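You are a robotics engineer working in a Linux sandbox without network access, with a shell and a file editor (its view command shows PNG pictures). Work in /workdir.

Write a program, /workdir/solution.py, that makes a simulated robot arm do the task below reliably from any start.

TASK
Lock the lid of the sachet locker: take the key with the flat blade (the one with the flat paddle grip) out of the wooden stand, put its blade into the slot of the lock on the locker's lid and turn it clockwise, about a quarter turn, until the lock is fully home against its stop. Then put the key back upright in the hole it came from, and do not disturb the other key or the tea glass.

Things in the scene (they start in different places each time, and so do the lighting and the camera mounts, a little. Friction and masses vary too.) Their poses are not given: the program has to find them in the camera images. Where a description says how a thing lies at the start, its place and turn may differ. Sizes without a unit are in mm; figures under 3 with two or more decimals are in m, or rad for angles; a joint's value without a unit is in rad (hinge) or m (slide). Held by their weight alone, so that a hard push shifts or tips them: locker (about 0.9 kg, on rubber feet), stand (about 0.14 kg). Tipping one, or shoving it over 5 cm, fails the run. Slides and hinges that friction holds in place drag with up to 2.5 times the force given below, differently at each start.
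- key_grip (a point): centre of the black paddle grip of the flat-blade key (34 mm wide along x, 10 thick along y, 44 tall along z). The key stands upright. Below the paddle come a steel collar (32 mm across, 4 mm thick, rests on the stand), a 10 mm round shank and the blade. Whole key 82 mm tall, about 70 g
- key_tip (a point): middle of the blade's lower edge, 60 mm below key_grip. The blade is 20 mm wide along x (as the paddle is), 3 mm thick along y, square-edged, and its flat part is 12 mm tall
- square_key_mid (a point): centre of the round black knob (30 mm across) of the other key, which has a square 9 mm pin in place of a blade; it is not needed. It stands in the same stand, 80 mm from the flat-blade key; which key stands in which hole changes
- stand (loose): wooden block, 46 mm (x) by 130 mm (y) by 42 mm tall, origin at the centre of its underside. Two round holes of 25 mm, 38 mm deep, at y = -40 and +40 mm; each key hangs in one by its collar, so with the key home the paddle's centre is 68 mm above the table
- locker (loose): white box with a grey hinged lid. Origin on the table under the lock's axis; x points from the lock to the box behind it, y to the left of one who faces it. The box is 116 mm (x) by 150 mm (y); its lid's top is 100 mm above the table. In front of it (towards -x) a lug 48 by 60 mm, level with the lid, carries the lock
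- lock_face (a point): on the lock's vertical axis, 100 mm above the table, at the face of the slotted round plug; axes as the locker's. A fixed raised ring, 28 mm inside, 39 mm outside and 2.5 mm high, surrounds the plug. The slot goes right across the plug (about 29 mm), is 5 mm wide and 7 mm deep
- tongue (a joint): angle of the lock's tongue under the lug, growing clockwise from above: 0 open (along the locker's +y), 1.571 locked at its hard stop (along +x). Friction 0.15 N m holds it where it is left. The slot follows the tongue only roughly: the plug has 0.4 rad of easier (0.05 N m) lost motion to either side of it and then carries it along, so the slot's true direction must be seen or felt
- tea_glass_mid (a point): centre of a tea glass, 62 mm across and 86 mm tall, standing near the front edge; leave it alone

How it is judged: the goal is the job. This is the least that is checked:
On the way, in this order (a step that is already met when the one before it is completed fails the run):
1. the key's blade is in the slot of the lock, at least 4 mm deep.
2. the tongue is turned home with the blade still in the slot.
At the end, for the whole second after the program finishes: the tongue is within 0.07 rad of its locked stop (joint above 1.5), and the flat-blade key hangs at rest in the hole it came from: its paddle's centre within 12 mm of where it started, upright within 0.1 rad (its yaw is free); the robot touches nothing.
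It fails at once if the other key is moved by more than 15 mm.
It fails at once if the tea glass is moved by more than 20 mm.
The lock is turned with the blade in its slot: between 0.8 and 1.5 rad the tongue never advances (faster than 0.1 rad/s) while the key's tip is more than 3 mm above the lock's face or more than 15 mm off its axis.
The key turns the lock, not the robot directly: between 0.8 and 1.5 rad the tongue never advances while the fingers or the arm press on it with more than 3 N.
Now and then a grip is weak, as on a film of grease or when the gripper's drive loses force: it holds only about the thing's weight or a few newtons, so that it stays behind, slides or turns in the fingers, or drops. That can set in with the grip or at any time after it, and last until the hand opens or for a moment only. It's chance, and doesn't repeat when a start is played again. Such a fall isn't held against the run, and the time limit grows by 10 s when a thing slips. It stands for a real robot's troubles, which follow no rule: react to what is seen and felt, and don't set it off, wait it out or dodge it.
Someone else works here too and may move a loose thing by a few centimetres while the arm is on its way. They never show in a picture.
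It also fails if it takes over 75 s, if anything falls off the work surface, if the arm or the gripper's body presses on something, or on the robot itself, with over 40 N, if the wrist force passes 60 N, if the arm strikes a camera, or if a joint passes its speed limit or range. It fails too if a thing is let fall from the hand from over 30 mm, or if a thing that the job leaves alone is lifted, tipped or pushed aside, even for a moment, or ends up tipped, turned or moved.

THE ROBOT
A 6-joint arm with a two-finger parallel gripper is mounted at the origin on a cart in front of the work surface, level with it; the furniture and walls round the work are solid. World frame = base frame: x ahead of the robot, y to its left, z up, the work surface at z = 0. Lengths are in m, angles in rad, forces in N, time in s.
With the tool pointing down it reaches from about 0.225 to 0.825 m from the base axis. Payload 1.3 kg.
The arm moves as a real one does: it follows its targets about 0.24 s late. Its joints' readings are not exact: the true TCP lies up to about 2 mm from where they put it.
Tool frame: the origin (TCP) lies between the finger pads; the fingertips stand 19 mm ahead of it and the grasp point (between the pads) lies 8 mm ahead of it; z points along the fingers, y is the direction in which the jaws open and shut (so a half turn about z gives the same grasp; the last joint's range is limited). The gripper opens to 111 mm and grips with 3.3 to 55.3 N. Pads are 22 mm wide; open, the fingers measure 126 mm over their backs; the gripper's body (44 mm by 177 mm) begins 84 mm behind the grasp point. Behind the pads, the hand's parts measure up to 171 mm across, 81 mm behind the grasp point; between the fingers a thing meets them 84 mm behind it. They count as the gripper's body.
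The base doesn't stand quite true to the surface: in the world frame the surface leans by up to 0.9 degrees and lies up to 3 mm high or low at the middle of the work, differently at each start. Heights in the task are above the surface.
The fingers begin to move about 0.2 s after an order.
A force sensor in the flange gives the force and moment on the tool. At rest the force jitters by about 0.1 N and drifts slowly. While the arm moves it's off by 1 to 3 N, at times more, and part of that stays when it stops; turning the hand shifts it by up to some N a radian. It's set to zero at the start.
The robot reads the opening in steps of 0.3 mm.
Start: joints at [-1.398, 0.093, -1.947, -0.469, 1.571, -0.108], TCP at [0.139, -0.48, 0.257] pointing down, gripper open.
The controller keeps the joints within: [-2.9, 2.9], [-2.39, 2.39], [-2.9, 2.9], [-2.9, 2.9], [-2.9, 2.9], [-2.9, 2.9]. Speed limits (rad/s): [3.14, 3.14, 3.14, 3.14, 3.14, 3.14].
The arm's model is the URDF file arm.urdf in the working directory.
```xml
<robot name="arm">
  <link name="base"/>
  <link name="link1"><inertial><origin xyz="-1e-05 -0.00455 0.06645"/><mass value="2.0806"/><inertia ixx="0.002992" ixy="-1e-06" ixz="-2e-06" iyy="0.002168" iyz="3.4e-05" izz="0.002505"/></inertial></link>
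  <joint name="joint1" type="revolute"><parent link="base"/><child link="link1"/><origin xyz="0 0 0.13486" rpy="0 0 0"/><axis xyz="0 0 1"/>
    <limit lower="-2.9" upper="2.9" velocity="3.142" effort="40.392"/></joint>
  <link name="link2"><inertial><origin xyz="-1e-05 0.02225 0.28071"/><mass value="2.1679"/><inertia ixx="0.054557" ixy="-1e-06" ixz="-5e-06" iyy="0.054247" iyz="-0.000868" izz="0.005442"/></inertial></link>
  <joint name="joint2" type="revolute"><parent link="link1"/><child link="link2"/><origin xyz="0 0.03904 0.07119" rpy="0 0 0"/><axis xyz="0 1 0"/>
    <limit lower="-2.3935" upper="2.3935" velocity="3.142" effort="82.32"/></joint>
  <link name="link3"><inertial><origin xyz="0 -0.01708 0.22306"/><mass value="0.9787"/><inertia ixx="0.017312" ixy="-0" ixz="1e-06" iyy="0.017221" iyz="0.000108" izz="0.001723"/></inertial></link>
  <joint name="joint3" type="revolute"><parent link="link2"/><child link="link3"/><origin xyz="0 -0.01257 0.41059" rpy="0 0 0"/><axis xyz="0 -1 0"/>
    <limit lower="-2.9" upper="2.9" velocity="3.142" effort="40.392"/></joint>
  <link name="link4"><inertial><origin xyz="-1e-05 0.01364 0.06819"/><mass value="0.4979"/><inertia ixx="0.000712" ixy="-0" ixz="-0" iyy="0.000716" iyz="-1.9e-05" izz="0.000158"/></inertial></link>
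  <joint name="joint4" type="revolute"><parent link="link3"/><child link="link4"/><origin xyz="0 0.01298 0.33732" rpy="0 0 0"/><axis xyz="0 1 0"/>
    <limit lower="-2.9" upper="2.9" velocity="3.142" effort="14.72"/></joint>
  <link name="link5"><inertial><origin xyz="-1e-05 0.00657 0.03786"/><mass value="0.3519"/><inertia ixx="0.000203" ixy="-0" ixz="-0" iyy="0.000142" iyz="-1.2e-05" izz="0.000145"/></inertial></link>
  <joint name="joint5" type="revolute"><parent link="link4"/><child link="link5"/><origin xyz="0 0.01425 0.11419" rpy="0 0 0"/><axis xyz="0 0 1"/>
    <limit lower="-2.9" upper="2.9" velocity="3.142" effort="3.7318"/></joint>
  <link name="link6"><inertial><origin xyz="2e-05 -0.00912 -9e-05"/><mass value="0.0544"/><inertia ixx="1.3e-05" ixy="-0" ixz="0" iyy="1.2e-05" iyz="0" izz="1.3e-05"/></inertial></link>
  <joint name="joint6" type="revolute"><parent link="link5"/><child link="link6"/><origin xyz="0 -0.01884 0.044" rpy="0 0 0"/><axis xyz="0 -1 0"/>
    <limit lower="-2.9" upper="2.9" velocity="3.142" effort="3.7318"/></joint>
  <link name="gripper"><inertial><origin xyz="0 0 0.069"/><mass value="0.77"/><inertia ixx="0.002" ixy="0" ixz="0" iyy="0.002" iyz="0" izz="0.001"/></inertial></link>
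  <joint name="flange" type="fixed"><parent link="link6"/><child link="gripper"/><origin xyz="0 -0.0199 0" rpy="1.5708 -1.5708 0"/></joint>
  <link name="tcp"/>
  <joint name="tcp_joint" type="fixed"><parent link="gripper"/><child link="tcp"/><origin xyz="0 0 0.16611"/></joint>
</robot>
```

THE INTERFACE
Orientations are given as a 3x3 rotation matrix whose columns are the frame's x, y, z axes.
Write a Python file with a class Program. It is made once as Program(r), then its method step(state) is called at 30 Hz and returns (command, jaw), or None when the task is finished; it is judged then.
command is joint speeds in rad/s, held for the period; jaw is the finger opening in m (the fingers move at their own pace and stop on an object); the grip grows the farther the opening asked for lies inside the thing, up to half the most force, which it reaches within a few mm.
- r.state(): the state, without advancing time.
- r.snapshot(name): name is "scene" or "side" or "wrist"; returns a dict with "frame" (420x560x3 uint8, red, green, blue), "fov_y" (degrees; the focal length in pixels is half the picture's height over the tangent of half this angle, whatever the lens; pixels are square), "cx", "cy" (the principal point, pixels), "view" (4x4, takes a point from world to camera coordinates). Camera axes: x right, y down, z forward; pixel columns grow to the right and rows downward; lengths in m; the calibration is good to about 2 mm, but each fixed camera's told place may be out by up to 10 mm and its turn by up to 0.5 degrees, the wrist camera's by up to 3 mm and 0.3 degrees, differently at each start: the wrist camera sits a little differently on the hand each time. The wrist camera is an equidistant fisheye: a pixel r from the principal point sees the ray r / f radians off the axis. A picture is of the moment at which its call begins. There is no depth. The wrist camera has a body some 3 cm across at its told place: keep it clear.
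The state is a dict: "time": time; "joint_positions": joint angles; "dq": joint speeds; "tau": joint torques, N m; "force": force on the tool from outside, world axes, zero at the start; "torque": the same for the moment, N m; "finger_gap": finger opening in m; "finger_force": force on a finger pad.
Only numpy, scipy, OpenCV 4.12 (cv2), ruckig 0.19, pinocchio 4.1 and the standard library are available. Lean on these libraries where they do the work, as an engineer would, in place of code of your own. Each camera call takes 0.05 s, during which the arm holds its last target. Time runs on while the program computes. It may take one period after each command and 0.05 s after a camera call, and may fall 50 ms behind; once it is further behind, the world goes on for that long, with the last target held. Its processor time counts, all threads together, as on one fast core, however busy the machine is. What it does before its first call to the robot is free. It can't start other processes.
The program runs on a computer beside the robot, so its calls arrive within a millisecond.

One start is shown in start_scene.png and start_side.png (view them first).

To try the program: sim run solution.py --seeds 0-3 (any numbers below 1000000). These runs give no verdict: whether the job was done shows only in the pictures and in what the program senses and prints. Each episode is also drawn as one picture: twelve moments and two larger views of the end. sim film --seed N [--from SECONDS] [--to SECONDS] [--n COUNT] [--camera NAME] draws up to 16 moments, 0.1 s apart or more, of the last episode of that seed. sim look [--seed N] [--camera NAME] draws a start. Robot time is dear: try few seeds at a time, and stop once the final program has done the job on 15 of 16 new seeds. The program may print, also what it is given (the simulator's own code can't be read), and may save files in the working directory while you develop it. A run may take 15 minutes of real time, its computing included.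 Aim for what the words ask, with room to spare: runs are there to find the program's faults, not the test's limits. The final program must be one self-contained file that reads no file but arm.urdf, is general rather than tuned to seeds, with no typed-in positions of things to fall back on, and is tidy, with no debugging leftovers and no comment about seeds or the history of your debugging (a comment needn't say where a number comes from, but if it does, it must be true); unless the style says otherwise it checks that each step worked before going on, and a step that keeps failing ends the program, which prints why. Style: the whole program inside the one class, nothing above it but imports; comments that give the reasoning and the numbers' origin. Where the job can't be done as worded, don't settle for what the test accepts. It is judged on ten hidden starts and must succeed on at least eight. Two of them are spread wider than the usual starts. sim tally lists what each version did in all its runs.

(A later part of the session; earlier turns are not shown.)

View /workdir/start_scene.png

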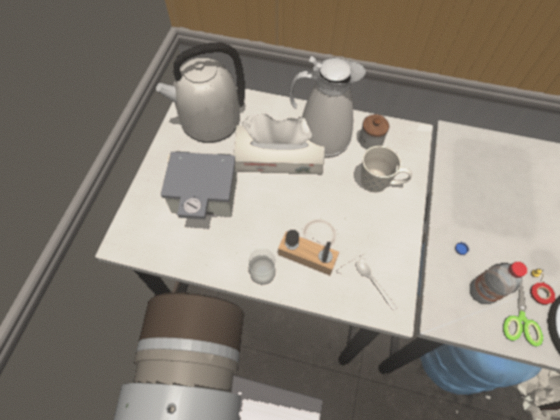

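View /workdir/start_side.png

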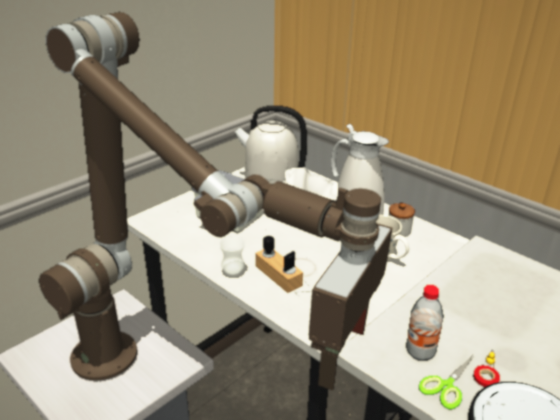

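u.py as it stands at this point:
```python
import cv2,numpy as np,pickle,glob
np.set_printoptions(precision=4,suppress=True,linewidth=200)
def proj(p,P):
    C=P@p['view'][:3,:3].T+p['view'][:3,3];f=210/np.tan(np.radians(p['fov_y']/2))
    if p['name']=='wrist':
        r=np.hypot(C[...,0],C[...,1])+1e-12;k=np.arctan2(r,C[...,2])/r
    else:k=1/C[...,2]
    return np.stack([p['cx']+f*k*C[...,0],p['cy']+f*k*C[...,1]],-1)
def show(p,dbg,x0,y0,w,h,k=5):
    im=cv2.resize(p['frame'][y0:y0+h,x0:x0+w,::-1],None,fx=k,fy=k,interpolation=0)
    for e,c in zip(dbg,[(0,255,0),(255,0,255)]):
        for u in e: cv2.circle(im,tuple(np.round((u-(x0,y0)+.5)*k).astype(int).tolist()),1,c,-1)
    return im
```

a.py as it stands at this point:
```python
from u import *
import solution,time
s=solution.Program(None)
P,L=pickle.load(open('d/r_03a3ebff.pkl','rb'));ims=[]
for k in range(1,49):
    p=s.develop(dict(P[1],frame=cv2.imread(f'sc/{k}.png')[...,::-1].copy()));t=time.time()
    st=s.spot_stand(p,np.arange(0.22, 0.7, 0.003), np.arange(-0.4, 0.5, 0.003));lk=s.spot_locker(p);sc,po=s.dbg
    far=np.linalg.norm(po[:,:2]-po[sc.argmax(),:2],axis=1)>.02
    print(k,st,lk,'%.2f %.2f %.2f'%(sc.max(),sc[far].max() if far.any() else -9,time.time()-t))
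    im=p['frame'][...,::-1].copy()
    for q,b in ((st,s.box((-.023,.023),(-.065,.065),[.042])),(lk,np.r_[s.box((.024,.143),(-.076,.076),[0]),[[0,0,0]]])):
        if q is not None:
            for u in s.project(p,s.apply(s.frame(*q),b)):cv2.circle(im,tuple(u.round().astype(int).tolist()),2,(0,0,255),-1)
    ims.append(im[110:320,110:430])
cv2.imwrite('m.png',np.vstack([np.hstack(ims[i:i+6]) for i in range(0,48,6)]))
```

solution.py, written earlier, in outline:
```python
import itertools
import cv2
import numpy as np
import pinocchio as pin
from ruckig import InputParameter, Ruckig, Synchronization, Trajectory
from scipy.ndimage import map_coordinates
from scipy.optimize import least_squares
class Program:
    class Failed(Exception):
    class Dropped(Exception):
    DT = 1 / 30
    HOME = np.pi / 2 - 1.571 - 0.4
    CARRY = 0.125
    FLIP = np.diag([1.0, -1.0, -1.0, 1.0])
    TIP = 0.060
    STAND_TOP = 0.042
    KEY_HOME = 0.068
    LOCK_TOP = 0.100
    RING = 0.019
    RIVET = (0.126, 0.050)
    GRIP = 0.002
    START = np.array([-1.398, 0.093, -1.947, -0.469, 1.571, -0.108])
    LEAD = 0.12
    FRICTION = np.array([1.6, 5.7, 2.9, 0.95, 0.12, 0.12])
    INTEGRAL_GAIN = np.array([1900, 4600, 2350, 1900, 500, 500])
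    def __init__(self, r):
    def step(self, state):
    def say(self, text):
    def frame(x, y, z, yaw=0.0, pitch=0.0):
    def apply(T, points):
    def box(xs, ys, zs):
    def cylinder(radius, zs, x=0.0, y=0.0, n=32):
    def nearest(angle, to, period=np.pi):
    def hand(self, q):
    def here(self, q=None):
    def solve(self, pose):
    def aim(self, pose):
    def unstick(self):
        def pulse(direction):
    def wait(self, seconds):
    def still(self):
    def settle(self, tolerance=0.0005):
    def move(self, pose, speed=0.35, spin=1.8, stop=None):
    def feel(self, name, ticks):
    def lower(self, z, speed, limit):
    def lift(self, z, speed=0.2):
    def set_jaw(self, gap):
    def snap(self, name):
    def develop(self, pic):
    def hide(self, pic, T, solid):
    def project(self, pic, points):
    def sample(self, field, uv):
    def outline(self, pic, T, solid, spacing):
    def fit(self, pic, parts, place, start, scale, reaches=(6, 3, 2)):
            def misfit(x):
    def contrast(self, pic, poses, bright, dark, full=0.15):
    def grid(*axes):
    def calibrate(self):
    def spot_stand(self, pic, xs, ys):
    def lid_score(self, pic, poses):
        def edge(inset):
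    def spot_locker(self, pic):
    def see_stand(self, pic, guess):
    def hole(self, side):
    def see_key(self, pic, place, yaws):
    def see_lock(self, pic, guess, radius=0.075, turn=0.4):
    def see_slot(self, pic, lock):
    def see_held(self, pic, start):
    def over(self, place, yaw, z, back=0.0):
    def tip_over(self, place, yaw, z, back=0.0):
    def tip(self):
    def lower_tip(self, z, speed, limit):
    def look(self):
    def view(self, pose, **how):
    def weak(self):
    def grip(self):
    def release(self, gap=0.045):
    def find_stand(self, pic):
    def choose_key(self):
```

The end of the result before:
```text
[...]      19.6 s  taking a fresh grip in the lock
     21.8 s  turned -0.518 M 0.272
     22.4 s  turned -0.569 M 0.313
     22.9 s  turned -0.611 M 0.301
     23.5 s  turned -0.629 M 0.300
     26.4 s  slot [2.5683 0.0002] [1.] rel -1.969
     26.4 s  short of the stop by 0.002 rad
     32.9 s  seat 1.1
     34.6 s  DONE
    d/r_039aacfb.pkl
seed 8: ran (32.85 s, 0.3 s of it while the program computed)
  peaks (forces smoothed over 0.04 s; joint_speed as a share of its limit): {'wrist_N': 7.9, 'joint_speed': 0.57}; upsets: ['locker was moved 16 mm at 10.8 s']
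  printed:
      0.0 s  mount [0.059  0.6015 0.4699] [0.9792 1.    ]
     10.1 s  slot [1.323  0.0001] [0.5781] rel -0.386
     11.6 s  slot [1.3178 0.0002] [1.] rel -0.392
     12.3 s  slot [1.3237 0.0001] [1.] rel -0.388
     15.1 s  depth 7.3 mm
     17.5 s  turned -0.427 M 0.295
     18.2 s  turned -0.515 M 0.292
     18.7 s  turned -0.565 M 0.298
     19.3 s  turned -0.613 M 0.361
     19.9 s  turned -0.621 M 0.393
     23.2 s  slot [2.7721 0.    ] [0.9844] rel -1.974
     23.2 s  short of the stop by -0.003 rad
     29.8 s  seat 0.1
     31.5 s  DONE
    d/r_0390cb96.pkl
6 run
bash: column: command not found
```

```bash
cd /workdir; grep -e 'seed . *:' -e ' held' o.txt | cut -c1-62 | awk '/seed/{print;next}{printf "%s|", $0; if(++n%3==0)print ""}' | tr -s ' '; grep -e '^seed' -e ' key \[' -e 'stand \[' -e 'lock \[' o.txt | cut -c1-150 | grep -v drawn | awk '/seed/{n=0}{if(++n<14)print}'
cat > a.py <<'E'
from u import *
import solution
s=solution.Program(None);s.state=dict(time=0,finger_force=0)
ims=[]
for f,ts in [('d/r_03954b9f.pkl',(7,9.7,11.1,19)),('d/r_04005395.pkl',(6.6,10,11.5,14.3)),('d/r_03a3ebff.pkl',(7,11.4,20.8,22.9)),('d/r_039aacfb.pkl',(9.5,14,19.1,26))]:
    P,L=pickle.load(open(f,'rb'))
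    for t in ts:
        p=min(P,key=lambda p:abs(p['t']-t));s.mount=p['mount'];s.held=None;p=s.develop(dict(p));s.see_held(p,np.array([0,-.003,0]))
        p['frame']=((p['frame']/255.)**.6*255).astype('u1');ims.append(show(p,s.dbg,243,212,48,128,5))
cv2.imwrite('m.png',np.vstack([np.hstack(ims[:8]),np.hstack(ims[8:])]))
E
python3 a.py
```

View /workdir/m.png

```text
seed 3: ran (32.0 s, 0.22 s of it while the program computed)
 6.4 s held [-0.7212 -3.3969 0.003 ] 0.70 ff 27.6 gap 9| 7.2 s held [-0.7637 -3.4055 0.003 ] 0.71 ff 27.6 gap 9| 10.1 s held [-0.7348 -3.3426 0.0029] 0.69 ff 27.6 gap 9|
 11.5 s held [-0.711 -3.1155 0.002 ] 0.68 ff 27.6 gap 9| 12.6 s held [-0.7231 -3.0701 0.0009] 0.69 ff 27.6 gap 9| 14.3 s held [-0.7013 -3.0862 0.0012] 0.71 ff 27.6 gap 9|
 16.7 s held [-0.3886 -2.6199 0.0074] 0.70 ff 27.7 gap 9| 17.2 s held [-0.3915 -2.6301 0.0066] 0.69 ff 27.7 gap 9| 17.8 s held [-0.4466 -2.7073 0.0059] 0.68 ff 27.7 gap 9|
 18.4 s held [-0.4452 -2.7155 0.0042] 0.68 ff 27.7 gap 9| 20.8 s held [-0.6875 -3.1408 -0.0001] 0.71 ff 27.6 gap 9| 22.4 s held [-0.6774 -3.0926 0.0009] 0.70 ff 27.6 gap 9|
 24.9 s held [-0.6801 -3.2239 0.0045] 0.70 ff 27.6 gap 9| 26.3 s held [-0.7256 -3.2822 0.0031] 0.69 ff 27.6 gap 9| 29.0 s held [-0.7146 -3.3028 0.0056] 0.71 ff 27.6 gap 9|
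seed 4: ran (33.74 s, 0.23 s of it while the program computed)
 6.1 s held [ 0.5623 -1.8382 0.0109] 0.68 ff 27.6 gap 9| 6.9 s held [ 0.5198 -1.5535 0.0344] 0.65 ff 27.6 gap 9| 9.7 s held [ 0.5589 -1.368 0.0351] 0.66 ff 27.6 gap 9|
 11.1 s held [ 0.5672 -1.5068 0.0431] 0.65 ff 27.6 gap 9| 12.0 s held [ 0.5899 -1.4883 0.0447] 0.68 ff 27.6 gap 9| 13.5 s held [ 0.5751 -1.5315 0.0414] 0.66 ff 27.6 gap 9|
 14.5 s held [12.5754 25.2583 0.1515] 0.39 ff 0.0 gap 15| 16.1 s held [ -9.4152 -29.718 0.0039] 0.62 ff 27.5 ga| 18.9 s held [ -9.4701 -29.9195 0.0043] 0.64 ff 27.6 ga|
 19.5 s held [ -9.1458 -29.5318 0.001 ] 0.64 ff 27.5 ga| 20.1 s held [ -9.3566 -29.7599 0.0045] 0.64 ff 27.5 ga| 20.7 s held [ -9.4136 -29.8441 0.0046] 0.64 ff 27.6 ga|
 21.3 s held [ -9.1946 -29.5091 0.0066] 0.64 ff 27.6 ga| 21.9 s held [ -9.1512 -29.39 0.0064] 0.64 ff 27.6 ga| 23.2 s held [ -8.9137 -28.9792 0.018 ] 0.64 ff 27.5 ga|
 24.6 s held [ -9.491 -29.7471 0.014 ] 0.61 ff 27.5 ga| 26.9 s held [ -9.0531 -29.1631 0.0025] 0.62 ff 27.5 ga| 28.1 s held [ -9.3581 -29.4967 0.0119] 0.62 ff 27.5 ga|
 30.7 s held [ -9.423 -29.7583 0.0087] 0.64 ff 27.5 ga|seed 5: ran (29.53 s, 0.2 s of it while the program computed)
 5.8 s held [-0.7107 -4.2374 0.0065] 0.74 ff 27.5 gap 9| 6.6 s held [-0.7735 -4.2906 0.0078] 0.75 ff 27.5 gap 9|
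 9.7 s held [-0.5939 -3.9069 0.0019] 0.75 ff 27.5 gap 9| 10.9 s held [-0.7402 -3.8755 0.0012] 0.75 ff 27.5 gap 9| 11.8 s held [-0.8219 -4.3575 0.0055] 0.76 ff 27.5 gap 9|
 13.5 s held [-0.7907 -4.3194 0.0069] 0.75 ff 27.5 gap 9| 15.9 s held [-0.536 -3.6617 0.0083] 0.74 ff 27.6 gap 9| 16.5 s held [-0.4905 -3.8753 0.0138] 0.75 ff 27.6 gap 9|
 17.1 s held [-0.2421 -3.3887 0.0186] 0.74 ff 27.7 gap 9| 18.7 s held [-0.5806 -3.7267 0.0003] 0.75 ff 27.6 gap 9| 20.1 s held [-0.5781 -3.721 -0.0003] 0.74 ff 27.6 gap 9|
 22.5 s held [-0.4894 -3.941 0.0025] 0.75 ff 27.6 gap 9| 23.9 s held [-0.5295 -3.8818 0.0099] 0.75 ff 27.6 gap 9| 26.5 s held [-0.5627 -4.0011 0.0105] 0.75 ff 27.6 gap 9|
seed 6: ran (29.54 s, 0.24 s of it while the program computed)
 6.6 s held [ 0.4018 -2.1575 0.0396] 0.75 ff 27.6 gap 9| 7.4 s held [ 0.4005 -2.1751 0.0388] 0.75 ff 27.6 gap 9| 10.2 s held [ 0.3506 -1.9168 0.0315] 0.75 ff 27.6 gap 9|
 11.4 s held [ 0.1703 -2.082 0.0248] 0.75 ff 27.6 gap 9| 12.6 s held [ 0.2244 -2.1019 0.0271] 0.75 ff 27.6 gap 9| 14.1 s held [ 0.2366 -2.2099 0.0303] 0.74 ff 27.6 gap 9|
 16.5 s held [ 0.5064 -1.573 0.0357] 0.74 ff 27.7 gap 9| 17.0 s held [ 0.517 -1.5575 0.0372] 0.71 ff 27.7 gap 9| 17.6 s held [ 0.7036 -1.2561 0.0394] 0.71 ff 27.7 gap 9|
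 19.2 s held [ 0.3512 -1.8719 0.029 ] 0.74 ff 27.6 gap 9| 20.8 s held [ 0.2304 -2.1039 0.023 ] 0.74 ff 27.6 gap 9| 22.9 s held [ 0.4361 -2.1358 0.0404] 0.75 ff 27.6 gap 9|
 24.1 s held [ 0.5376 -1.9512 0.0449] 0.75 ff 27.6 gap 9| 26.5 s held [ 0.5136 -2.0131 0.0403] 0.72 ff 27.6 gap 9|seed 7: ran (35.93 s, 0.7 s of it while the program computed)
 5.8 s held [ 0.3847 -1.1624 0.0219] 0.65 ff 27.6 gap 9|
 6.6 s held [ 0.4574 -0.9675 0.035 ] 0.66 ff 27.6 gap 9| 9.8 s held [ 0.3572 -1.0121 0.0299] 0.65 ff 27.6 gap 9| 11.2 s held [ 0.2176 -1.2389 0.0287] 0.64 ff 27.6 gap 9|
 12.6 s held [ 0.3554 -1.0583 0.026 ] 0.66 ff 27.6 gap 9| 14.0 s held [ 0.2735 -1.0915 0.0281] 0.65 ff 27.6 gap 9| 15.1 s held [ 0.321 -1.1035 0.0282] 0.65 ff 27.6 gap 9|
 16.7 s held [ 0.3257 -1.101 0.0247] 0.64 ff 27.6 gap 9| 19.1 s held [ 0.8192 -0.3149 0.0425] 0.65 ff 27.6 gap 9| 20.1 s held [11.0532 12.1567 -0.0416] 0.46 ff 0.0 gap 15|
 21.1 s held [ -9.1742 -13.4656 0.0226] 0.56 ff 27.3 ga| 21.8 s held [ -9.0351 -13.3639 0.0237] 0.53 ff 27.4 ga| 22.4 s held [ -8.9418 -13.1174 0.0282] 0.54 ff 27.5 ga|
 22.9 s held [ -8.9426 -13.1389 0.0269] 0.54 ff 27.4 ga| 23.5 s held [ -8.9149 -13.1237 0.0202] 0.53 ff 27.4 ga| 25.1 s held [ -9.0723 -13.332 0.0235] 0.55 ff 27.3 ga|
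 26.4 s held [ -9.1971 -13.5454 0.0183] 0.57 ff 27.5 ga| 28.9 s held [ -9.0247 -13.5036 0.0035] 0.55 ff 27.5 ga| 30.4 s held [ -9.3073 -13.6567 0.0159] 0.57 ff 27.5 ga|
 32.9 s held [ -9.1422 -13.525 0.0151] 0.57 ff 27.5 ga|seed 8: ran (32.85 s, 0.3 s of it while the program computed)
 6.1 s held [ 0.0229 -2.5339 0.0129] 0.68 ff 27.6 gap 9| 6.8 s held [ 0.1287 -2.349 0.0172] 0.68 ff 27.6 gap 9|
 10.1 s held [ 0.1345 -2.2604 0.0062] 0.68 ff 27.6 gap 9| 11.6 s held [ 0.0779 -2.355 0.0184] 0.68 ff 27.6 gap 9| 12.3 s held [ 0.0583 -2.3814 0.0178] 0.68 ff 27.6 gap 9|
 13.4 s held [ 0.0498 -2.4118 0.0163] 0.68 ff 27.6 gap 9| 15.1 s held [ 0.0163 -2.4003 0.0186] 0.66 ff 27.7 gap 9| 17.5 s held [ 0.4 -1.6521 0.0212] 0.66 ff 27.7 gap 9|
 18.2 s held [ 0.3402 -1.7757 0.0203] 0.66 ff 27.7 gap 9| 18.7 s held [ 0.3567 -1.7479 0.0215] 0.66 ff 27.7 gap 9| 19.3 s held [ 0.4249 -1.731 0.0227] 0.66 ff 27.8 gap 9|
 19.9 s held [ 0.5609 -1.5555 0.031 ] 0.66 ff 27.8 gap 9| 21.8 s held [ 0.0716 -2.3085 0.0078] 0.68 ff 27.6 gap 9| 23.2 s held [ 0.1459 -2.1741 0.0106] 0.68 ff 27.6 gap 9|
 26.0 s held [ 0.0861 -2.5821 0.0144] 0.68 ff 27.6 gap 9| 27.2 s held [ 0.1439 -2.4848 0.0183] 0.68 ff 27.6 gap 9| 29.8 s held [ 0.0772 -2.4005 0.0183] 0.68 ff 27.6 gap 9|
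seed 3: ran (32.0 s, 0.22 s of it while the program computed)
      2.5 s  stand [ 0.4235 -0.0419 -0.0019  0.0287] [0.9128]
      2.5 s  key [0.4148 0.0006 0.4227] [array([0.4625]), array([0.3875]), array([0.4375])] off [-7.515   2.4653]
      2.5 s  key [ 0.424  -0.0822  0.0772] [array([1.]), array([0.9375]), array([0.975])] off [-0.5932 -0.4023]
      3.9 s  stand [ 0.424  -0.0422 -0.0019  0.0299] [0.8719]
      3.9 s  key [ 0.4248 -0.0829  0.0326] [array([0.9875])] off [-0.4532 -0.6544]
      5.8 s  key [ 0.4249 -0.0829  0.0171] [array([0.9125])] off [ 0.1646 -0.0117]
     10.1 s  lock [0.3516 0.2397 0.0982 0.0376] [0.9062 1.     1.    ] 0.90 0.95
     11.5 s  lock [0.3522 0.2381 0.0992 0.0404] [0.9333 1.     1.    ] 0.94 1.04
     12.6 s  lock [0.3522 0.2391 0.099  0.0327] [1.     0.9167 1.    ] 0.65 0.82
     16.7 s  lock [0.3515 0.24   0.099  0.0398] [1.   0.75 0.75] 0.50 1.05
     17.2 s  lock [0.3516 0.2401 0.0986 0.0408] [1.     0.5833 0.8333] 0.55 1.08
     17.8 s  lock [0.3513 0.2409 0.0989 0.0235] [1.     0.4167 0.9167] 0.51 1.00
seed 4: ran (33.74 s, 0.23 s of it while the program computed)
      2.5 s  stand [ 0.4847 -0.081   0.0044  0.0479] [0.9083]
      2.5 s  key [ 0.4836 -0.041   0.0121] [array([1.]), array([0.9375]), array([0.975])] off [0.7599 0.1052]
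      2.5 s  key [ 0.4956 -0.1204  1.0649] [array([0.375]), array([0.425]), array([0.45])] off [8.9031 0.5343]
      3.6 s  stand [ 0.485  -0.0812  0.0048  0.049 ] [0.8495]
      3.6 s  key [ 0.4838 -0.0412  0.0202] [array([1.])] off [ 0.778  -0.0388]
      5.6 s  key [ 0.484  -0.0414  0.0242] [array([0.974])] off [ 0.2017 -0.1737]
      9.7 s  lock [ 0.4643  0.2427  0.1032 -0.2094] [1. 1. 1.] 1.00 1.97
     11.1 s  lock [ 0.4651  0.2416  0.1032 -0.2077] [1. 1. 1.] 0.95 1.97
     12.0 s  lock [ 0.465   0.2415  0.1036 -0.2074] [1. 1. 1.] 0.60 1.57
     18.9 s  lock [ 0.4647  0.2503  0.1037 -0.2838] [1. 1. 1.] 0.41 1.62
     19.5 s  lock [ 0.4625  0.2574  0.1034 -0.3473] [1. 1. 1.] 0.59 1.64
     20.1 s  lock [ 0.4626  0.2575  0.1035 -0.3489] [1. 1. 1.] 0.60 1.66
seed 5: ran (29.53 s, 0.2 s of it while the program computed)
      2.1 s  stand [ 0.4153 -0.1693 -0.0026 -0.2082] [0.922]
      2.1 s  key [ 0.4172 -0.1251  0.1343] [array([0.35]), array([0.375]), array([0.45])] off [-6.4579  4.9959]
      2.1 s  key [ 0.4073 -0.2093 -0.3373] [array([1.]), array([1.]), array([1.])] off [ 0.2593 -0.8841]
      3.3 s  stand [ 0.416  -0.1694 -0.0019 -0.2082] [0.8673]
      3.3 s  key [ 0.4073 -0.2094 -0.3566] [array([0.8875])] off [-0.3474 -0.8505]
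      5.2 s  key [ 0.4074 -0.2094 -0.3729] [array([0.9474])] off [ 0.0384 -0.0021]
      9.7 s  lock [ 0.4134  0.1575  0.1021 -0.1126] [0.9667 1.     1.    ] 0.86 1.63
     10.9 s  lock [ 0.4144  0.1567  0.1021 -0.1121] [0.9667 1.     1.    ] 0.86 1.07
     11.8 s  lock [ 0.4141  0.1567  0.1028 -0.1117] [1. 1. 1.] 0.60 1.06
     15.9 s  lock [ 0.4136  0.1585  0.1031 -0.1139] [1.     0.8333 1.    ] 0.40 1.39
     16.5 s  lock [ 0.4138  0.1585  0.1034 -0.1143] [0.9231 0.8333 1.    ] 0.35 1.31
     17.1 s  lock [ 0.4137  0.1587  0.1033 -0.1151] [1. 1. 1.] 0.33 1.38
seed 6: ran (29.54 s, 0.24 s of it while the program computed)
      2.5 s  stand [ 0.5871 -0.09    0.0024  0.2708] [0.9174]
      2.5 s  key [ 0.5689 -0.0503  0.7119] [array([0.4416]), array([0.4125]), array([0.4675])] off [-7.4749  1.124 ]
      2.5 s  key [ 0.598  -0.129   0.5118] [array([0.9875]), array([0.7632]), array([0.9875])] off [ 0.228  -0.5124]
      4.1 s  stand [ 0.5874 -0.0903  0.0027  0.2694] [0.866]
      4.1 s  key [ 0.5985 -0.1295  0.483 ] [array([0.9375])] off [ 0.4567 -0.6392]
      6.0 s  key [ 0.5987 -0.1297  0.4893] [array([0.925])] off [ 0.1414 -0.267 ]
     10.2 s  lock [ 0.3987  0.1559  0.1048 -0.0641] [1.     1.     0.9167] 0.85 2.22
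     11.4 s  lock [ 0.3995  0.1547  0.1044 -0.0615] [1. 1. 1.] 0.95 2.18
     12.6 s  lock [ 0.3993  0.1546  0.1048 -0.0611] [1. 1. 1.] 0.64 1.80
     16.5 s  lock [ 0.3993  0.157   0.1055 -0.0674] [1. 1. 1.] 0.45 1.76
     17.0 s  lock [ 0.3992  0.157   0.1056 -0.0674] [1. 1. 1.] 0.50 1.80
     17.6 s  lock [ 0.3993  0.157   0.1058 -0.0677] [1. 1. 1.] 0.53 1.66
seed 7: ran (35.93 s, 0.7 s of it while the program computed)
      2.1 s  stand [ 0.455  -0.1901 -0.0006 -0.2745] [0.9312]
      2.1 s  key [ 0.4656 -0.1521 -0.4386] [array([1.]), array([1.]), array([0.475])] off [-0.2013 -0.4596]
      2.1 s  key [ 0.4502 -0.2249 -0.3421] [array([0.425]), array([0.4]), array([0.4])] off [6.0419 3.7194]
      3.2 s  stand [ 0.4554 -0.1901 -0.0003 -0.2737] [0.8798]
      3.2 s  key [ 0.4662 -0.1523 -0.4349] [array([0.9375])] off [ 0.0012 -0.7011]
      5.2 s  key [ 0.4659 -0.1521 -0.4255] [array([0.8875])] off [-0.2619  0.2034]
      9.8 s  lock [ 0.3474  0.265   0.1063 -0.1415] [1.     0.1667 0.3333] 1.00 1.30
     11.2 s  lock [ 0.3478  0.2642  0.1031 -0.14  ] [0.9375 0.     0.3333] 1.00 1.51
     12.6 s  lock [ 0.3469  0.264   0.1038 -0.1381] [0.9688 1.     1.    ] 1.00 1.58
     14.0 s  lock [ 0.3481  0.264   0.1052 -0.1388] [1.     0.9167 1.    ] 0.95 1.59
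     15.1 s  lock [ 0.348   0.2639  0.1057 -0.1382] [1. 1. 1.] 0.65 0.86
     19.1 s  lock [ 0.3471  0.2658  0.1061 -0.1348] [1.     0.75   0.6667] 0.47 1.39
seed 8: ran (32.85 s, 0.3 s of it while the program computed)
      2.3 s  stand [ 0.4964 -0.1668  0.0015 -0.5311] [0.8991]
      2.3 s  key [ 0.5128 -0.1268 -0.1003] [array([0.4875]), array([0.5]), array([0.525])] off [-3.9145  5.4896]
      2.3 s  key [ 0.4765 -0.2015 -0.6279] [array([0.9375]), array([0.925]), array([0.9125])] off [ 0.313  -0.1802]
      3.5 s  stand [ 0.4971 -0.1668  0.0011 -0.5321] [0.8844]
      3.5 s  key [ 0.4769 -0.201  -0.687 ] [array([1.])] off [0.0893 0.2365]
      5.5 s  key [ 0.4771 -0.2012 -0.6877] [array([0.9875])] off [ 0.192  -0.1035]
     10.1 s  lock [0.397  0.2593 0.101  0.1386] [1. 1. 1.] 0.83 1.12
     11.6 s  lock [0.4075 0.2718 0.1009 0.1391] [1. 1. 1.] 1.00 1.79
     12.3 s  lock [0.4072 0.2717 0.1011 0.1405] [1. 1. 1.] 0.95 1.94
     13.4 s  lock [0.4069 0.2716 0.1017 0.14  ] [1. 1. 1.] 0.58 1.64
     17.5 s  lock [0.4047 0.2752 0.1014 0.0522] [1.     0.9167 1.    ] 0.45 1.00
     18.2 s  lock [0.4045 0.2753 0.1014 0.0531] [1. 1. 1.] 0.49 0.86
  0.0 s  held [ 0.5037 -1.578   0.0341] 0.65 ff 0.0 gap 9.8
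  0.0 s  held [ 0.5394 -1.3986  0.0346] 0.68 ff 0.0 gap 9.8
  0.0 s  held [ 0.5518 -1.5308  0.0428] 0.65 ff 0.0 gap 9.8
  0.0 s  held [ -9.4567 -29.8946   0.0044] 0.64 ff 0.0 gap 9.8
  0.0 s  held [-0.7216 -3.3976  0.003 ] 0.70 ff 0.0 gap 9.8
  0.0 s  held [-0.7204 -3.3222  0.0031] 0.69 ff 0.0 gap 9.8
  0.0 s  held [-0.6957 -3.0941  0.0022] 0.68 ff 0.0 gap 9.8
  0.0 s  held [-0.6858 -3.0655  0.0015] 0.71 ff 0.0 gap 9.8
  0.0 s  held [ 0.3871 -2.1956  0.0385] 0.75 ff 0.0 gap 9.8
  0.0 s  held [ 0.1578 -2.1013  0.0245] 0.75 ff 0.0 gap 9.8
  0.0 s  held [ 0.2158 -2.1263  0.0226] 0.74 ff 0.0 gap 9.8
  0.0 s  held [ 0.4247 -2.1532  0.0401] 0.75 ff 0.0 gap 9.8
  0.0 s  held [ 0.3474 -1.0269  0.0297] 0.65 ff 0.0 gap 9.8
  0.0 s  held [ 0.2624 -1.1074  0.0279] 0.65 ff 0.0 gap 9.8
  0.0 s  held [ 0.8101 -0.3292  0.0424] 0.65 ff 0.0 gap 9.8
  0.0 s  held [ -9.182  -13.5229   0.0186] 0.57 ff 0.0 gap 9.8
```

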